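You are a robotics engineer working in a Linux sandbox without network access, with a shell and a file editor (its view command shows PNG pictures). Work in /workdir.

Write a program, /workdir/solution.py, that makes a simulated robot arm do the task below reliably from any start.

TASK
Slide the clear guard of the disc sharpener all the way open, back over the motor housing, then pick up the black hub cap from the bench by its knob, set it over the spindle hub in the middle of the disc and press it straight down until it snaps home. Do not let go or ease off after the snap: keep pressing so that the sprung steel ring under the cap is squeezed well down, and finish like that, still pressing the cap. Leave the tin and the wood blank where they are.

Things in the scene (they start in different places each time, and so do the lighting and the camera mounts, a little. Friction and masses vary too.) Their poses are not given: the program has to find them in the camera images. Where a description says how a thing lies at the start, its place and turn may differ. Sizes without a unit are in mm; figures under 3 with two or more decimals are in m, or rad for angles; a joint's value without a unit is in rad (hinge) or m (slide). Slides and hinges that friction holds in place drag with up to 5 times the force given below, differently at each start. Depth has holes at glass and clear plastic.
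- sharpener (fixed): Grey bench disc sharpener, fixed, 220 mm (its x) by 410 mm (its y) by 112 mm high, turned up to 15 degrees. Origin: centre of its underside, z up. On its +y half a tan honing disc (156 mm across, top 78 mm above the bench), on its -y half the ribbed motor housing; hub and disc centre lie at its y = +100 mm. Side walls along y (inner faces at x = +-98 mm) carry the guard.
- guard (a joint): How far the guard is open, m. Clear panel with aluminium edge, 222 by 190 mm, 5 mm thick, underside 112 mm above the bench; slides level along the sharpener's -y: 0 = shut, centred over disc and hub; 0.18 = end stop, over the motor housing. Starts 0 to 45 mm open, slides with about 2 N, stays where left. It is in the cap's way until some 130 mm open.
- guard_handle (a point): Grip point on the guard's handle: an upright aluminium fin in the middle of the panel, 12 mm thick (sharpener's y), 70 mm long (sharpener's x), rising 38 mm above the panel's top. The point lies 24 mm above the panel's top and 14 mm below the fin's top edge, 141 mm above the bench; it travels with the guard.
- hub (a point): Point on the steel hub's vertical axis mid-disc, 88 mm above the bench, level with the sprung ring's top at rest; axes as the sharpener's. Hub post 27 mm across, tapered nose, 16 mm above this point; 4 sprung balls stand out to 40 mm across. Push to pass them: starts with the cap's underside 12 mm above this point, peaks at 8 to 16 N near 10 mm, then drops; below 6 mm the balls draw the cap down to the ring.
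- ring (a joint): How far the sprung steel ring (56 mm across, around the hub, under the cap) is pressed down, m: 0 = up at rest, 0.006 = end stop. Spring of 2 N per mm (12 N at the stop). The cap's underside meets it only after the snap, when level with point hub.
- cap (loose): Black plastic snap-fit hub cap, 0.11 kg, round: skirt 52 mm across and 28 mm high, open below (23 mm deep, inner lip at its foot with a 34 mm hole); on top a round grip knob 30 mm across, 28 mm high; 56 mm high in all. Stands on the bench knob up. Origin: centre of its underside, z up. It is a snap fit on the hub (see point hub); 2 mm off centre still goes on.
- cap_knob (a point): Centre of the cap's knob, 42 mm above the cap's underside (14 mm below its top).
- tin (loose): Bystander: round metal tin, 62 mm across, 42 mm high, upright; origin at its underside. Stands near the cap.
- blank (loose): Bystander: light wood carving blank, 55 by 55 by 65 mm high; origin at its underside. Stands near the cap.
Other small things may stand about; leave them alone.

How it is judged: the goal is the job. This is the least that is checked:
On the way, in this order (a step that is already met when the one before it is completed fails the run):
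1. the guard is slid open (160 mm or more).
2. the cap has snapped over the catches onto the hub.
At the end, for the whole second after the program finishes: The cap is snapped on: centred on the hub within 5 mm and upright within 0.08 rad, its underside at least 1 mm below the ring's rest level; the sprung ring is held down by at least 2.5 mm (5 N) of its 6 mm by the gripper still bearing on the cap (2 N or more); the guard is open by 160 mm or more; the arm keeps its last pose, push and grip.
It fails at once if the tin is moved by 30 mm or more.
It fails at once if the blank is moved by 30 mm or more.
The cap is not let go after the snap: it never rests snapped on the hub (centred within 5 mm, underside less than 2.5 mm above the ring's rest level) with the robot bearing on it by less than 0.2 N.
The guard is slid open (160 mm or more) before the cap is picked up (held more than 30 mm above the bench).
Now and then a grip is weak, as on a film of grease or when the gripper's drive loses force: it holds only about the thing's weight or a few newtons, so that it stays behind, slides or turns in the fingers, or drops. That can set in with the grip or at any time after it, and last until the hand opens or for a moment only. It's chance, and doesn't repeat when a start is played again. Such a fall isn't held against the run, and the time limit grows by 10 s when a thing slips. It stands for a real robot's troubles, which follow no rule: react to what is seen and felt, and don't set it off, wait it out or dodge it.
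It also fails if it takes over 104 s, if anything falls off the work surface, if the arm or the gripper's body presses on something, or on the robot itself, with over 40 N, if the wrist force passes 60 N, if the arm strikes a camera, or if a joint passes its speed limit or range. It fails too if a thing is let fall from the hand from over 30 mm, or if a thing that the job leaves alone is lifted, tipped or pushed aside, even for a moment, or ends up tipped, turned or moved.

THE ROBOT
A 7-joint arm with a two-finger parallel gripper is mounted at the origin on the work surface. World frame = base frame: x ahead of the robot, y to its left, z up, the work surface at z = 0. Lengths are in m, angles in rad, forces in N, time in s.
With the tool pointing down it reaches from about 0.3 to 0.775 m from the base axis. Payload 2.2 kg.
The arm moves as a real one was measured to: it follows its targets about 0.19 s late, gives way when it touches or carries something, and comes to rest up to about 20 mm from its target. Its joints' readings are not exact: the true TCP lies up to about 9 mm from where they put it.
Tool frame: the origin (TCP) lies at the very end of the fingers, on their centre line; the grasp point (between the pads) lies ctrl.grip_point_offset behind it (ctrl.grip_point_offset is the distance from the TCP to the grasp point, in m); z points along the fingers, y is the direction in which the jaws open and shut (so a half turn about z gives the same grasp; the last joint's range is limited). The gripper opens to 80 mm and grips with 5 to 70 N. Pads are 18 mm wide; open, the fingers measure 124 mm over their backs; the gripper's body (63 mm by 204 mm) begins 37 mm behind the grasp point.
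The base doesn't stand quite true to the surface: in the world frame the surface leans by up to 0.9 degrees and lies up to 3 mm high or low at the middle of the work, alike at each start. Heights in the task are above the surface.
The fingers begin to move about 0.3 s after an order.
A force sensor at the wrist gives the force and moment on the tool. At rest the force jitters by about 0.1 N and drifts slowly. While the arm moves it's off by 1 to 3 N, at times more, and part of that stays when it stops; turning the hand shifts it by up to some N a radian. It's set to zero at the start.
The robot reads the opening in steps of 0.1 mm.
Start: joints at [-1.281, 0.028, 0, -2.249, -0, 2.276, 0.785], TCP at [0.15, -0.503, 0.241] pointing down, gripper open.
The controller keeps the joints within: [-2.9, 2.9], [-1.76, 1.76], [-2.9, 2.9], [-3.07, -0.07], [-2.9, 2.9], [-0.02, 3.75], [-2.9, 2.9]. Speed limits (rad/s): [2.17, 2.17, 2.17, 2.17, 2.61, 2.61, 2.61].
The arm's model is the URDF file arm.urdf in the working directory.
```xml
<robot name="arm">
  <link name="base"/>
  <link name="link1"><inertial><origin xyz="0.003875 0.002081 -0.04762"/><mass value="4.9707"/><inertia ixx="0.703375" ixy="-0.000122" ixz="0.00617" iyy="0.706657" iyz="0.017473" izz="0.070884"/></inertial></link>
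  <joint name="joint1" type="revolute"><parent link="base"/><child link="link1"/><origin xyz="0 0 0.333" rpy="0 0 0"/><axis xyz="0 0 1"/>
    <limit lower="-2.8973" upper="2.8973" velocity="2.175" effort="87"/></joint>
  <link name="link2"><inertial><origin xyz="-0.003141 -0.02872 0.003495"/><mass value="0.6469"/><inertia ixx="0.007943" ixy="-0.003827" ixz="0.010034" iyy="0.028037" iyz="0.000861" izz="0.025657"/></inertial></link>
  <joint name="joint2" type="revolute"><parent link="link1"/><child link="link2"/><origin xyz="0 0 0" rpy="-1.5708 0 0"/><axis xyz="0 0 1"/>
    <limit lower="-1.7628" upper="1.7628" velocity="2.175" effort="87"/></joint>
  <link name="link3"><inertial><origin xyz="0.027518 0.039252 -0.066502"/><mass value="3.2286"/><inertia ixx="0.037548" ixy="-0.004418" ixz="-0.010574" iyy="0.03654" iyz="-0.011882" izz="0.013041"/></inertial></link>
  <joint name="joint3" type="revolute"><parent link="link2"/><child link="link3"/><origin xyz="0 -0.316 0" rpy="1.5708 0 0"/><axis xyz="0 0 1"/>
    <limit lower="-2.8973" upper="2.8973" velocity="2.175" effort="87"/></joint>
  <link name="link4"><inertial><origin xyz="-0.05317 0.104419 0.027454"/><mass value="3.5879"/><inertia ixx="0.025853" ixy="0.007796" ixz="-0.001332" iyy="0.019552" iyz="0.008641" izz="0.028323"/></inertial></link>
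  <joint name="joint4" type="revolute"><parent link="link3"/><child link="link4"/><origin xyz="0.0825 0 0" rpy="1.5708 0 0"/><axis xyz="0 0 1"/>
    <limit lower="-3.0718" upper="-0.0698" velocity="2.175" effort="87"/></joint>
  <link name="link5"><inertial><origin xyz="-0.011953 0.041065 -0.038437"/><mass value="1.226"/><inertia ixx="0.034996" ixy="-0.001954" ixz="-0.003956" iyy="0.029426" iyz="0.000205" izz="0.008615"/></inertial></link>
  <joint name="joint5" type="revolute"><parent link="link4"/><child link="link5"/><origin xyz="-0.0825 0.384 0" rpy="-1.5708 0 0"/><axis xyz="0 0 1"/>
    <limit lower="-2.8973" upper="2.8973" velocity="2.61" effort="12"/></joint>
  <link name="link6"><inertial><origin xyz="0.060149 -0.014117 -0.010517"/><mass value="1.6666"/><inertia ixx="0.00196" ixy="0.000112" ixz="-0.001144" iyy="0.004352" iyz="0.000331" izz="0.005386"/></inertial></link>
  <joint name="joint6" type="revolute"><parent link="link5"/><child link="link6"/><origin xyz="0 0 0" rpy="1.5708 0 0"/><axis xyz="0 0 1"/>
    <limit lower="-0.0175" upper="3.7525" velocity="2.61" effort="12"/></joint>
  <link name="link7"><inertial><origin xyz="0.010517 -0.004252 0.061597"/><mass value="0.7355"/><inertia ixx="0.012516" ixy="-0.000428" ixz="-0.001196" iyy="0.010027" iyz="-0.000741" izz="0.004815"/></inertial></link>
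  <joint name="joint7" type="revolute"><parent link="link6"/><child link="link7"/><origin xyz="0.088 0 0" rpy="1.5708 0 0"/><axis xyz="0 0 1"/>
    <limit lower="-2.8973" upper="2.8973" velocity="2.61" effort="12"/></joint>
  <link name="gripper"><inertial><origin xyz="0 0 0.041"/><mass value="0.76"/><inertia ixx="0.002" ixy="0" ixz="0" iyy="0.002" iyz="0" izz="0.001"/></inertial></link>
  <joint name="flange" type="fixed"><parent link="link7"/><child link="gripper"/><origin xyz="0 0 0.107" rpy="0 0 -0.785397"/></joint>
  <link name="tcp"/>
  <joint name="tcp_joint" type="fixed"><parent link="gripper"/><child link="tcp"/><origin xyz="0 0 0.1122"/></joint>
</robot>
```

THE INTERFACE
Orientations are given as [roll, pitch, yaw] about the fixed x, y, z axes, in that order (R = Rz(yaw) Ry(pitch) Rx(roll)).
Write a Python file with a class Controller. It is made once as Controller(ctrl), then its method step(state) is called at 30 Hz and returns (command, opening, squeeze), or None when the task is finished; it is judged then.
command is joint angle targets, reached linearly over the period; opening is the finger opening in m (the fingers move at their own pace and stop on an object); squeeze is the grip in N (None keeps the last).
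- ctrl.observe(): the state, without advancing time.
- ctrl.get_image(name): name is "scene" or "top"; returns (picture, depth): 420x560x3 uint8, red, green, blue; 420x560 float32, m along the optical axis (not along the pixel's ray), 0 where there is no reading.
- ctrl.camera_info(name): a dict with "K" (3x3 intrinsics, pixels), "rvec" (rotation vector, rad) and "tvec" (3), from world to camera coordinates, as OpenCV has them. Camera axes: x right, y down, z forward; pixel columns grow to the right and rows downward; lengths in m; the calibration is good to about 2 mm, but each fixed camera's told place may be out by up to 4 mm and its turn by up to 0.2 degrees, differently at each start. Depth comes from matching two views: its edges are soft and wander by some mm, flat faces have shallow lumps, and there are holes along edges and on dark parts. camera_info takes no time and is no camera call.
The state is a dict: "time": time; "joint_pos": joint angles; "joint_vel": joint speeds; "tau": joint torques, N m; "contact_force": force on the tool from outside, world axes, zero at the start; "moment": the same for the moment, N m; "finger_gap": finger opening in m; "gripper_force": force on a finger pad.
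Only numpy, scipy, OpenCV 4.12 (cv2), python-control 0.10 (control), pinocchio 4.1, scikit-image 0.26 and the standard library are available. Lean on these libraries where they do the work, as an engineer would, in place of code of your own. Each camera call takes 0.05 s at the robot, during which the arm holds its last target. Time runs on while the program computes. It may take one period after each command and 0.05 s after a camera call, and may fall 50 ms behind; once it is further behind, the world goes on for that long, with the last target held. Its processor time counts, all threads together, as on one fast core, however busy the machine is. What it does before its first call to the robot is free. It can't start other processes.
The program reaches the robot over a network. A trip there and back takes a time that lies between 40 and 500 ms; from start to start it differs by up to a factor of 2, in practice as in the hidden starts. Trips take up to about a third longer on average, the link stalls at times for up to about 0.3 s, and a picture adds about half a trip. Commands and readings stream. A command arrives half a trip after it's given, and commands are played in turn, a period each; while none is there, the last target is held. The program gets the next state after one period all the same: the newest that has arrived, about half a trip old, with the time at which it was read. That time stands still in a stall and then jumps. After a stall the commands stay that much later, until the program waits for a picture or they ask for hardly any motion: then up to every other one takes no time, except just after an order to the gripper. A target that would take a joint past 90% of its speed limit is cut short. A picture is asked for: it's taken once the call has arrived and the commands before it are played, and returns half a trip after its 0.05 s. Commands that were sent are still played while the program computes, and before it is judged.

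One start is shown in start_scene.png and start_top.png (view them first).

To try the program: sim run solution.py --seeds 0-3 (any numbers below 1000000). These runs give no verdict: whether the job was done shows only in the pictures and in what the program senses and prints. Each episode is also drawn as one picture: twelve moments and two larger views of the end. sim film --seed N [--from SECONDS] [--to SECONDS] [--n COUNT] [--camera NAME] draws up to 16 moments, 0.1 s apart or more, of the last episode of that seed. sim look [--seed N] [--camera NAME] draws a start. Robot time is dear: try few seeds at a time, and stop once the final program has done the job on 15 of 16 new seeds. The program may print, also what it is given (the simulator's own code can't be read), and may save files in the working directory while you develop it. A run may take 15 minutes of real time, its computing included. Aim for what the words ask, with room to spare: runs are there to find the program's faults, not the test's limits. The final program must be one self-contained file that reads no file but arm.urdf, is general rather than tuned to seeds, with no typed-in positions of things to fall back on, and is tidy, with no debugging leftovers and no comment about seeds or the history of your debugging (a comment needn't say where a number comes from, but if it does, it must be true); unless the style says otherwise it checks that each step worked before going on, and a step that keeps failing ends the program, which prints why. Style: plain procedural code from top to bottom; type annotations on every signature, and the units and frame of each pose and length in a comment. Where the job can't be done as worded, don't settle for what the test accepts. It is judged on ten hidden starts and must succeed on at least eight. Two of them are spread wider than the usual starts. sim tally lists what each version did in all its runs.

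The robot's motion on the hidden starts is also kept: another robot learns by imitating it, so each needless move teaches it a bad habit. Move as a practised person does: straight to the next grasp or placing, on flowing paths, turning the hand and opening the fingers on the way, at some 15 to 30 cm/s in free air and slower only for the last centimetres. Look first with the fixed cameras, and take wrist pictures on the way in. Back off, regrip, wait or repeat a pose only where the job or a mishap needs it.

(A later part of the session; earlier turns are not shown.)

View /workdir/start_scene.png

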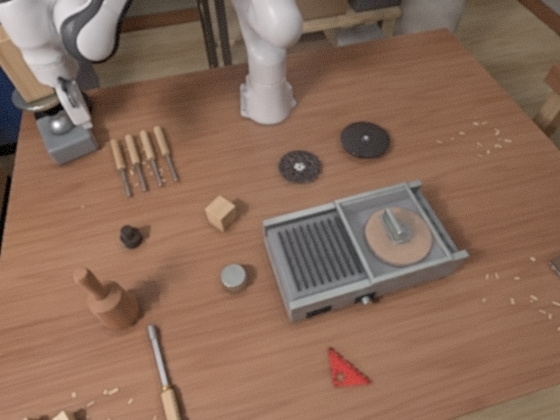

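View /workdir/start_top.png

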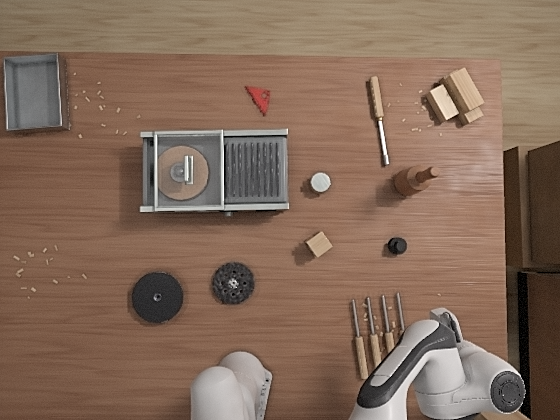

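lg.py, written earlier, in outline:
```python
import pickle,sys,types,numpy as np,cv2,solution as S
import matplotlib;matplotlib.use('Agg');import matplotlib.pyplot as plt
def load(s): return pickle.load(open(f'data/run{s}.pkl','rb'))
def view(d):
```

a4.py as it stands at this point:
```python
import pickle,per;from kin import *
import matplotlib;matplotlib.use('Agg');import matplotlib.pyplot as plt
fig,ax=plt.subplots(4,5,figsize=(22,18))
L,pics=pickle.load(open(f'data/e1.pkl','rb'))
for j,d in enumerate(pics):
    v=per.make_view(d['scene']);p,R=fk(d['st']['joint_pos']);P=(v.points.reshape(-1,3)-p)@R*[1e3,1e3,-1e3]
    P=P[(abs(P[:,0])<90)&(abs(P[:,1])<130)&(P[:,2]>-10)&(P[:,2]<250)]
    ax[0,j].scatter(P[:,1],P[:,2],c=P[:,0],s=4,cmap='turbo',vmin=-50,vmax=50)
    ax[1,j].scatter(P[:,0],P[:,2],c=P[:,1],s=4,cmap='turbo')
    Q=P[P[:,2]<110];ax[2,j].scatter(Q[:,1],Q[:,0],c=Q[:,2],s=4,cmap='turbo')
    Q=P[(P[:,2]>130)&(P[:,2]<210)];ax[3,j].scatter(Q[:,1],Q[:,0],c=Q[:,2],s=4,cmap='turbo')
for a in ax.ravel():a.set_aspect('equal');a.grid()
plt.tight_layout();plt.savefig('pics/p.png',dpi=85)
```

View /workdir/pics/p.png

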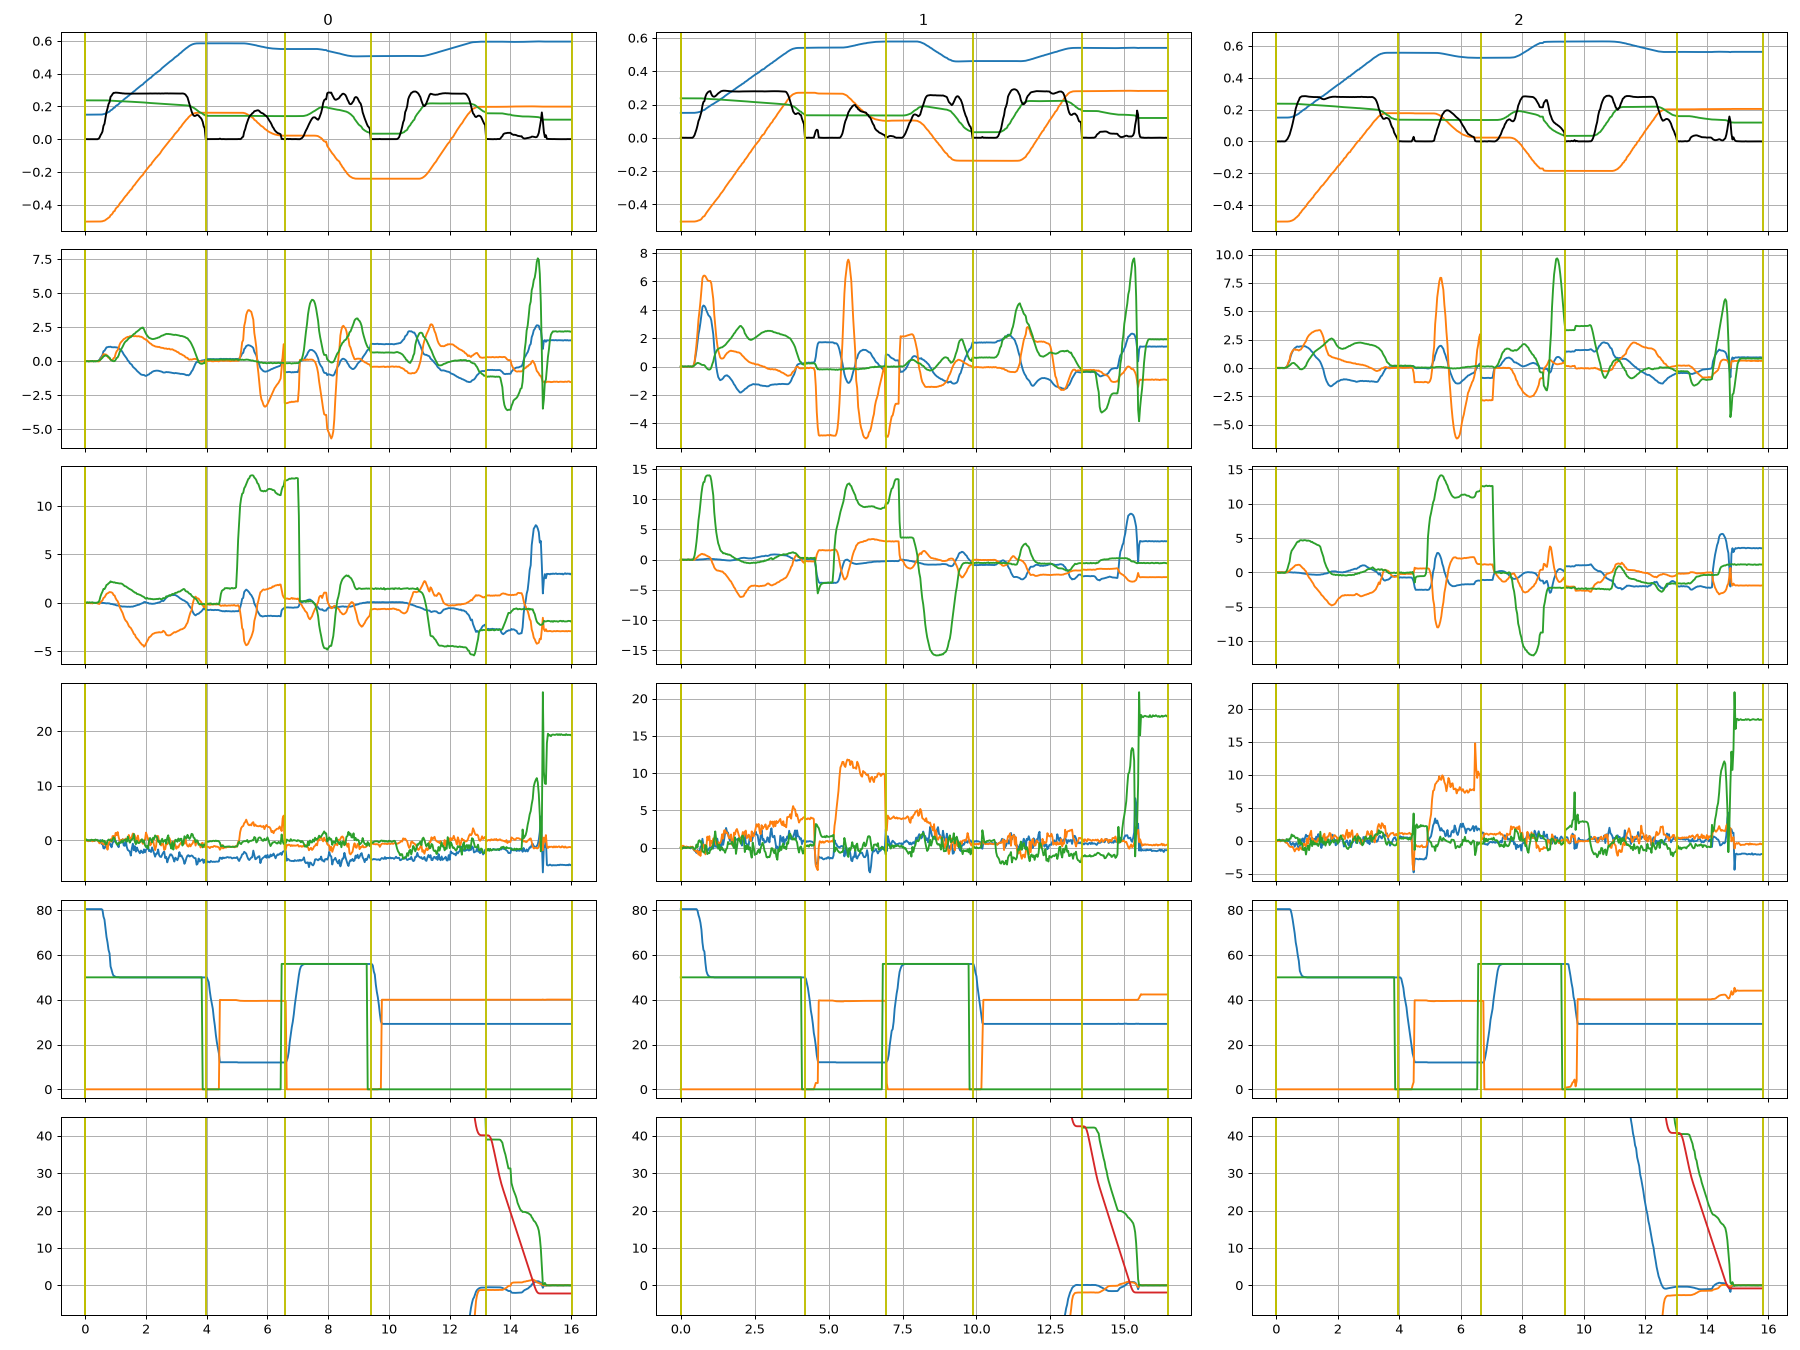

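```bash
cd /workdir; cat > cl.py <<'E'
from lg import *
rows=[]
for s in sys.argv[1:]:
    L,pics=load(s);r=[]
    for d in [p for p in pics if p['name']=='scene'][-4:]:
        rb,v=view(d);p=S.read_pose(d['st'])[:3]-[0,0,.02];u=(p-v.eye)@v.projection.T;u=u[:2]/u[2]
        r.append(cv2.resize(cv2.getRectSubPix(d['img'][0],(90,90),tuple(np.round(u)+.5)),None,fx=5,fy=5,interpolation=cv2.INTER_CUBIC)[...,::-1])
    rows.append(np.hstack(r))
cv2.imwrite('pics/h.png',np.vstack(rows))
E
python3 cl.py 0 1 2; python3 - <<'E'
from lg import *
L,pics=load(2)
for i in range(255,305,1):
    l=L[i];print(i,round(l[0]['time'],2),S.read_pose(l[0])[:3]*1e3,S.read_pose({'joint_pos':l[3]})[:3]*1e3,l[0]['contact_force'],l[0]['moment']*10,round(l[0]['finger_gap']*1e3,1),round(l[0]['gripper_force'],1))
E
```

View /workdir/pics/h.png

View /workdir/pics/film_16_2.png

```text
255 9.53 [ 610.7 -155.   165.1] [ 625.5 -184.4  116.4] [ 0.9 -0.7  0.4] [-0.5 -0.5 -0.1] 56.0 0.0
256 9.56 [ 613.2 -159.9  162.8] [ 625.7 -184.8  107.8] [ 1.4 -1.   1.1] [-0.7 -0.7 -0.2] 56.0 0.0
257 9.61 [ 617.3 -168.4  157. ] [ 625.8 -185.    99.2] [ 0.7 -1.6  0.8] [-0.6 -0.6 -0.2] 56.0 0.0
258 9.62 [ 617.9 -169.7  155.9] [ 625.8 -185.    90.9] [ 0.4 -1.3  0.7] [-1.1 -0.7 -0.1] 56.0 0.0
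259 9.62 [ 617.9 -169.7  155.9] [ 625.8 -185.    83.1] [ 0.4 -1.3  0.7] [-1.1 -0.7 -0.1] 56.0 0.0
260 9.62 [ 617.9 -169.7  155.9] [ 625.8 -185.    75.8] [ 0.4 -1.3  0.7] [-1.1 -0.7 -0.1] 56.0 0.0
261 9.74 [ 624.1 -181.8  132.3] [ 625.8 -185.    69.2] [ 1.4 -1.   0.3] [-0.7 -0.7 -0.2] 56.0 0.0
262 9.77 [ 624.7 -182.9  126.2] [ 625.8 -185.    63.3] [ 0.6 -1.1  0.2] [-0.5 -0.4 -0.1] 56.0 0.0
263 9.8 [ 625.2 -183.9  117.8] [ 625.8 -185.    58. ] [ 0.6 -1.1  0.1] [-0.4 -0.6 -0.1] 56.0 0.0
264 9.82 [ 625.5 -184.3  111.4] [ 625.8 -185.    53.3] [ 0.9 -1.1 -0.9] [-0.5 -0.5 -0. ] 56.0 0.0
265 9.87 [ 625.5 -184.5  101.1] [ 625.8 -185.    49.2] [-0.1  0.1 -1.5] [-0.  -0.4  0. ] 56.0 0.0
266 9.9 [ 625.4 -184.3   93.8] [ 625.8 -185.    45.7] [ 0.2  0.  -1.3] [ 0.5 -0.3  0. ] 56.0 0.0
267 9.94 [ 625.4 -184.4   85.9] [ 625.8 -185.    42.7] [-0.1 -0.4 -1.4] [ 0.2 -0.1 -0.1] 56.0 0.0
268 9.97 [ 625.5 -184.4   81.7] [ 625.8 -185.    40.1] [-0.1 -0.5  0.2] [0.2 0.  0.1] 56.0 0.0
269 10.01 [ 625.9 -184.5   75.6] [ 625.8 -185.    37.9] [-0.5  1.   0.3] [ 0.4 -0.2 -0.1] 56.0 0.0
270 10.04 [ 626.1 -184.5   71.1] [ 625.8 -185.    36.1] [0.1 0.6 0.2] [-0.  -0.1 -0.1] 56.0 0.0
271 10.07 [ 626.4 -184.6   67. ] [ 625.8 -185.    34.6] [ 0.2 -0.  -0.1] [ 0.4 -0.4 -0. ] 56.0 0.0
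272 10.1 [ 626.6 -184.7   64.1] [ 625.8 -185.    33.5] [ 0.7 -0.  -0.5] [ 0.3 -0.4  0.2] 56.0 0.0
273 10.14 [ 626.7 -184.7   59.5] [ 625.8 -185.    32.8] [ 0.2  0.2 -0.4] [ 0.2 -0.4 -0.1] 56.0 0.0
274 10.17 [ 626.8 -184.7   56.8] [ 625.8 -185.    32.3] [0.5 0.1 0.1] [ 0.3 -0.4 -0. ] 56.0 0.0
275 10.2 [ 626.8 -184.7   53.4] [ 625.8 -185.    32. ] [-0.1 -0.2 -0.1] [ 0.2 -0.2  0.1] 56.0 0.0
276 10.23 [ 626.7 -184.7   50.2] [ 625.8 -185.    31.8] [-0.3 -0.4  0. ] [ 0.1 -0.2  0.1] 56.0 0.0
277 10.27 [ 626.7 -184.7   47.1] [ 625.8 -185.    31.8] [ 0.4 -0.1 -0.2] [ 0.3 -0.4 -0.1] 56.0 0.0
278 10.3 [ 626.6 -184.7   44.2] [ 625.8 -185.    31.8] [ 0.6 -0.  -0.6] [ 0.3 -0.2  0. ] 56.0 0.0
279 10.33 [ 626.4 -184.6   41.6] [ 625.8 -185.    31.8] [ 0.4  0.1 -0.5] [ 0.2 -0.2 -0. ] 56.0 0.0
280 10.37 [ 626.4 -184.6   39.2] [ 625.8 -185.    31.8] [ 0.   0.  -0.2] [ 0.4 -0.2  0. ] 56.0 0.0
281 10.4 [ 626.3 -184.5   37.2] [ 625.8 -185.    31.8] [-0.3  0.2 -0.4] [ 0.2 -0.2 -0. ] 56.0 0.0
282 10.78 [ 627.2 -184.9   35.1] [ 625.8 -185.    31.8] [0.5 0.2 1.7] [-0.2 -0.4  0.1] 56.0 0.7
283 10.83 [ 627.2 -184.9   35.1] [ 625.8 -185.    31.8] [0.5 0.1 1.7] [-0.4 -0.7  0.1] 56.0 0.8
284 10.86 [ 627.2 -184.9   35.1] [ 625.8 -185.    31.8] [0.5 0.2 1.9] [-0.3 -0.5  0. ] 56.0 0.8
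285 10.88 [ 627.2 -184.9   35.1] [ 625.8 -185.    31.8] [-0.1 -0.3  2. ] [-1.5  0.7  0.1] 55.9 0.9
286 10.93 [ 627.2 -184.9   35.1] [ 625.8 -185.    31.8] [-0.4 -0.3  2.1] [-1.1  1.7  0. ] 53.3 1.1
287 10.97 [ 627.2 -184.9   35.1] [ 625.8 -185.    31.8] [-0.4 -0.2  2.3] [-1.1  1.6  0.1] 50.6 1.2
288 11.0 [ 627.2 -184.9   35.1] [ 625.8 -185.    31.8] [0.6 0.8 2. ] [ 1.  -0.7  0.2] 47.5 1.9
289 11.03 [ 627.3 -184.9   35.1] [ 625.8 -185.    31.8] [1.1 0.7 3. ] [ 0.8 -1.3  0.1] 45.2 3.0
290 11.07 [ 627.2 -184.9   35.1] [ 625.8 -185.    31.8] [0.8 0.5 3.3] [ 0.9 -0.8 -0.2] 41.2 3.4
291 11.08 [ 627.3 -184.8   35.1] [ 625.8 -185.    31.8] [-1.3  0.8  7.3] [2.7 1.7 0.7] 39.5 4.4
292 11.12 [ 627.4 -185.1   35.5] [ 625.8 -185.    31.8] [-0.1 -0.3  1.6] [-0.6  0.2  0.3] 35.4 1.3
293 11.16 [ 627.4 -185.1   35.5] [ 625.8 -185.    31.8] [-1.1 -0.2  3.4] [-0.5  1.9  0.1] 32.1 3.7
294 11.2 [ 627.4 -185.1   35.5] [ 625.8 -185.    31.8] [-0.3 -0.3  4. ] [-1.2  0.2 -0. ] 29.3 40.3
295 11.22 [ 627.4 -185.1   35.5] [ 625.8 -185.    31.8] [0.4 0.  2.6] [ 0.5 -1.   0. ] 29.2 40.3
296 11.26 [ 627.4 -185.1   35.5] [ 625.8 -185.    31.8] [ 0.  -0.1  2.8] [-0.2 -0.3 -0.1] 29.2 40.3
297 11.29 [ 627.4 -185.1   35.5] [ 625.8 -185.    31.8] [ 0.1 -0.   2.9] [ 0.1 -0.7 -0.1] 29.2 40.3
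298 11.32 [ 627.4 -185.1   35.5] [ 625.8 -185.    31.8] [ 0.1 -0.1  2.9] [ 0.2 -0.6 -0. ] 29.2 40.3
299 11.35 [ 627.4 -185.1   35.5] [ 625.8 -185.    32. ] [ 0.1 -0.1  3. ] [-0.2 -0.4 -0.1] 29.2 40.3
300 11.39 [ 627.4 -185.1   35.5] [ 625.8 -185.    32.4] [ 0.  -0.1  2.8] [ 0.1 -0.5  0. ] 29.2 40.3
301 11.43 [ 627.4 -185.1   35.5] [ 625.8 -185.    33.2] [-0.  -0.1  2.9] [ 0.2 -0.6 -0.1] 29.2 40.3
302 11.46 [ 627.4 -185.1   35.5] [ 625.8 -185.    34.7] [ 0.  -0.   2.9] [-0.2 -0.5 -0.1] 29.2 40.3
303 11.49 [ 627.4 -185.1   35.5] [ 625.8 -185.    36.9] [-0.  -0.1  2.8] [-0.  -0.6 -0. ] 29.2 40.3
304 11.53 [ 627.4 -185.1   35.5] [ 625.8 -185.    40. ] [ 0.1 -0.1  2.6] [ 0.1 -0.7 -0.2] 29.2 40.3
```

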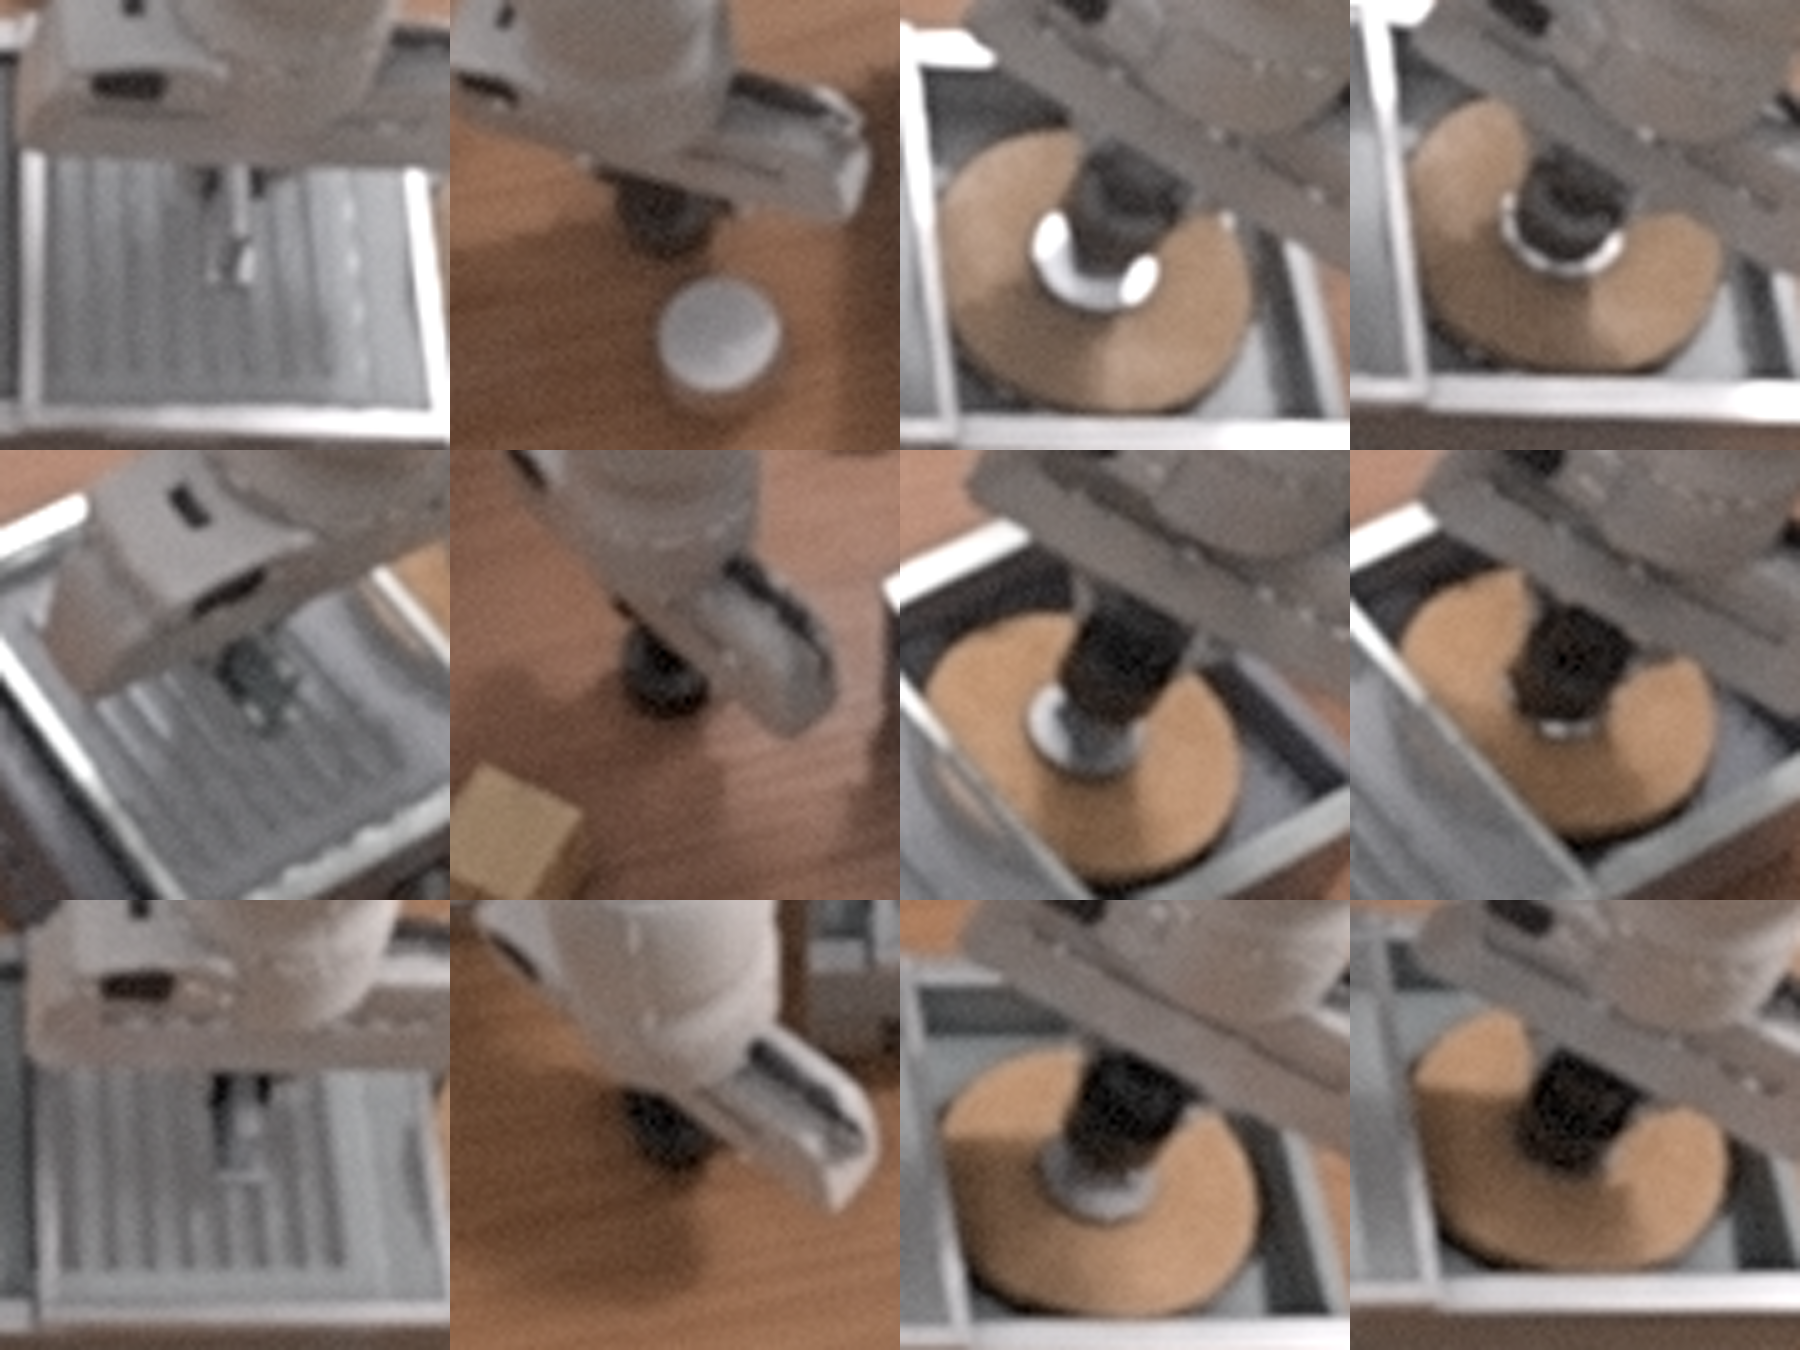

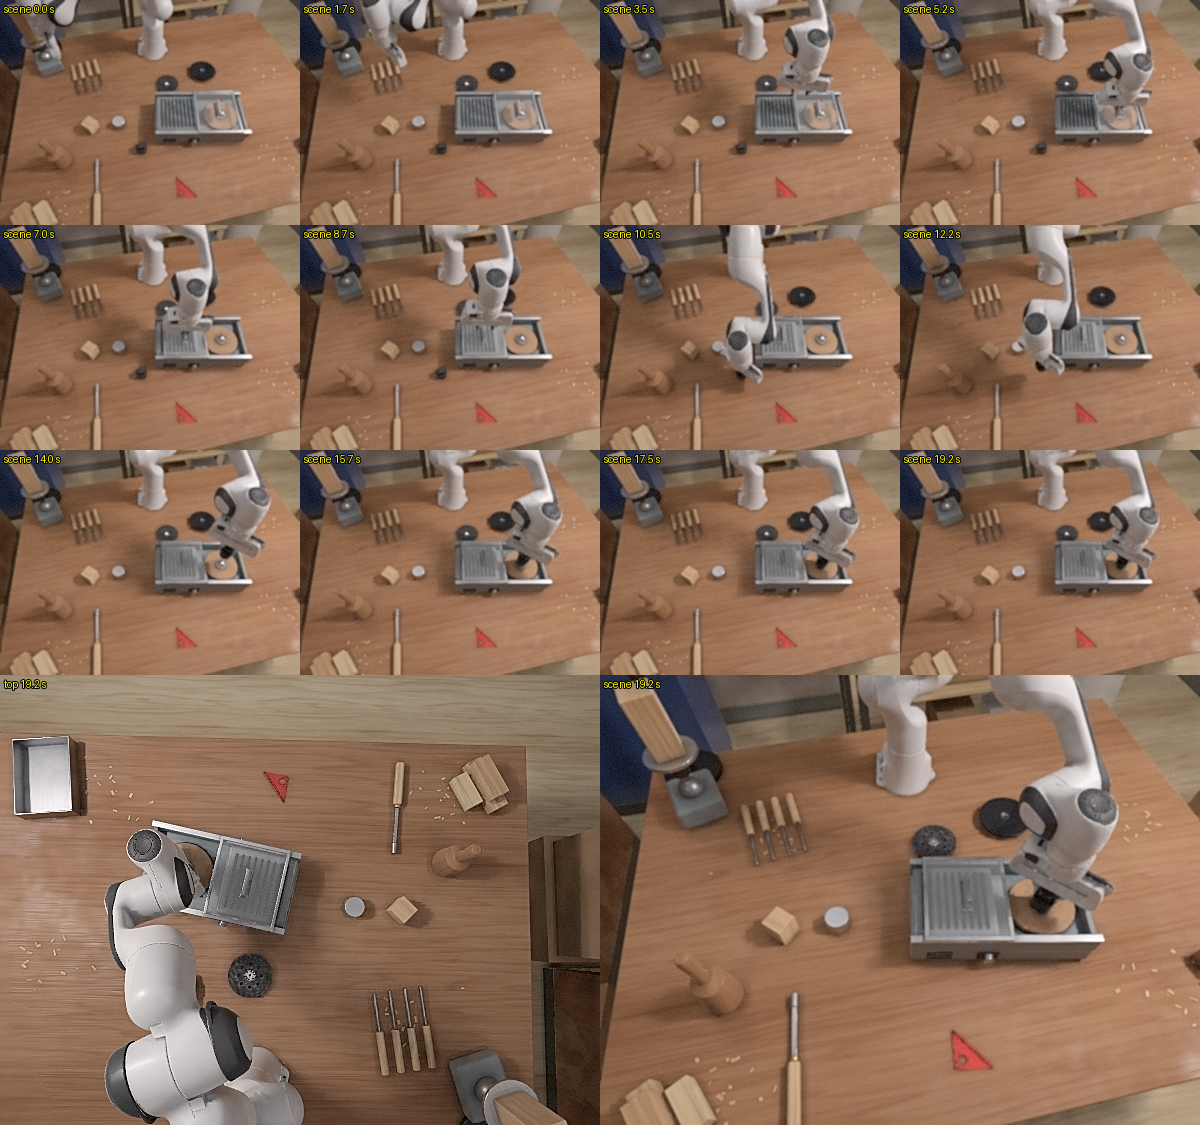

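```bash
cd /workdir; cat > a6.py <<'E'
from lg import *
def sharp(pics):
    it=iter(pics[:2]);old=S.look;vs=iter([view(p)[1] for p in pics[:2]]);S.look=lambda r,c:next(vs)
    r=types.SimpleNamespace(shift=np.zeros(3));out=S.survey(r);S.look=old;return out
if __name__=='__main__':
  fig,ax=plt.subplots(3,6,figsize=(24,13))
  for j,s in enumerate((0,1,2)):
    L,pics=load(s);top,scene,sh=sharp(pics)
    for k,d in enumerate(pics[-2:]):
        rb,v=view(d);e=v.eye[:2]-sh.hub;P=v.points.reshape(-1,3)-S.above(v,sh.hub,0.);P[:,:2]=P[:,:2]@S.turn(np.arctan2(e[1],e[0]));P*=1e3
        m=(np.hypot(P[:,0],P[:,1])<55)&(P[:,2]<200);Q=P[m];g=v.rgb.reshape(-1,3)[m]/255
        ax[0,2*j+k].scatter(Q[:,1],Q[:,0],c=Q[:,2],cmap='turbo',s=20)
        n=abs(Q[:,1])<10;ax[1,2*j+k].scatter(Q[n,0],Q[n,2],c=g[n],s=15)
        ax[2,2*j+k].scatter(np.hypot(Q[:,0],Q[:,1]),Q[:,2],c=np.arctan2(Q[:,1],Q[:,0]),s=15,cmap='turbo')
  for a in ax.ravel():a.set_aspect('equal');a.grid()
  plt.tight_layout();plt.savefig('pics/p.png',dpi=80)
E
python3 a6.py
```

View /workdir/pics/p.png

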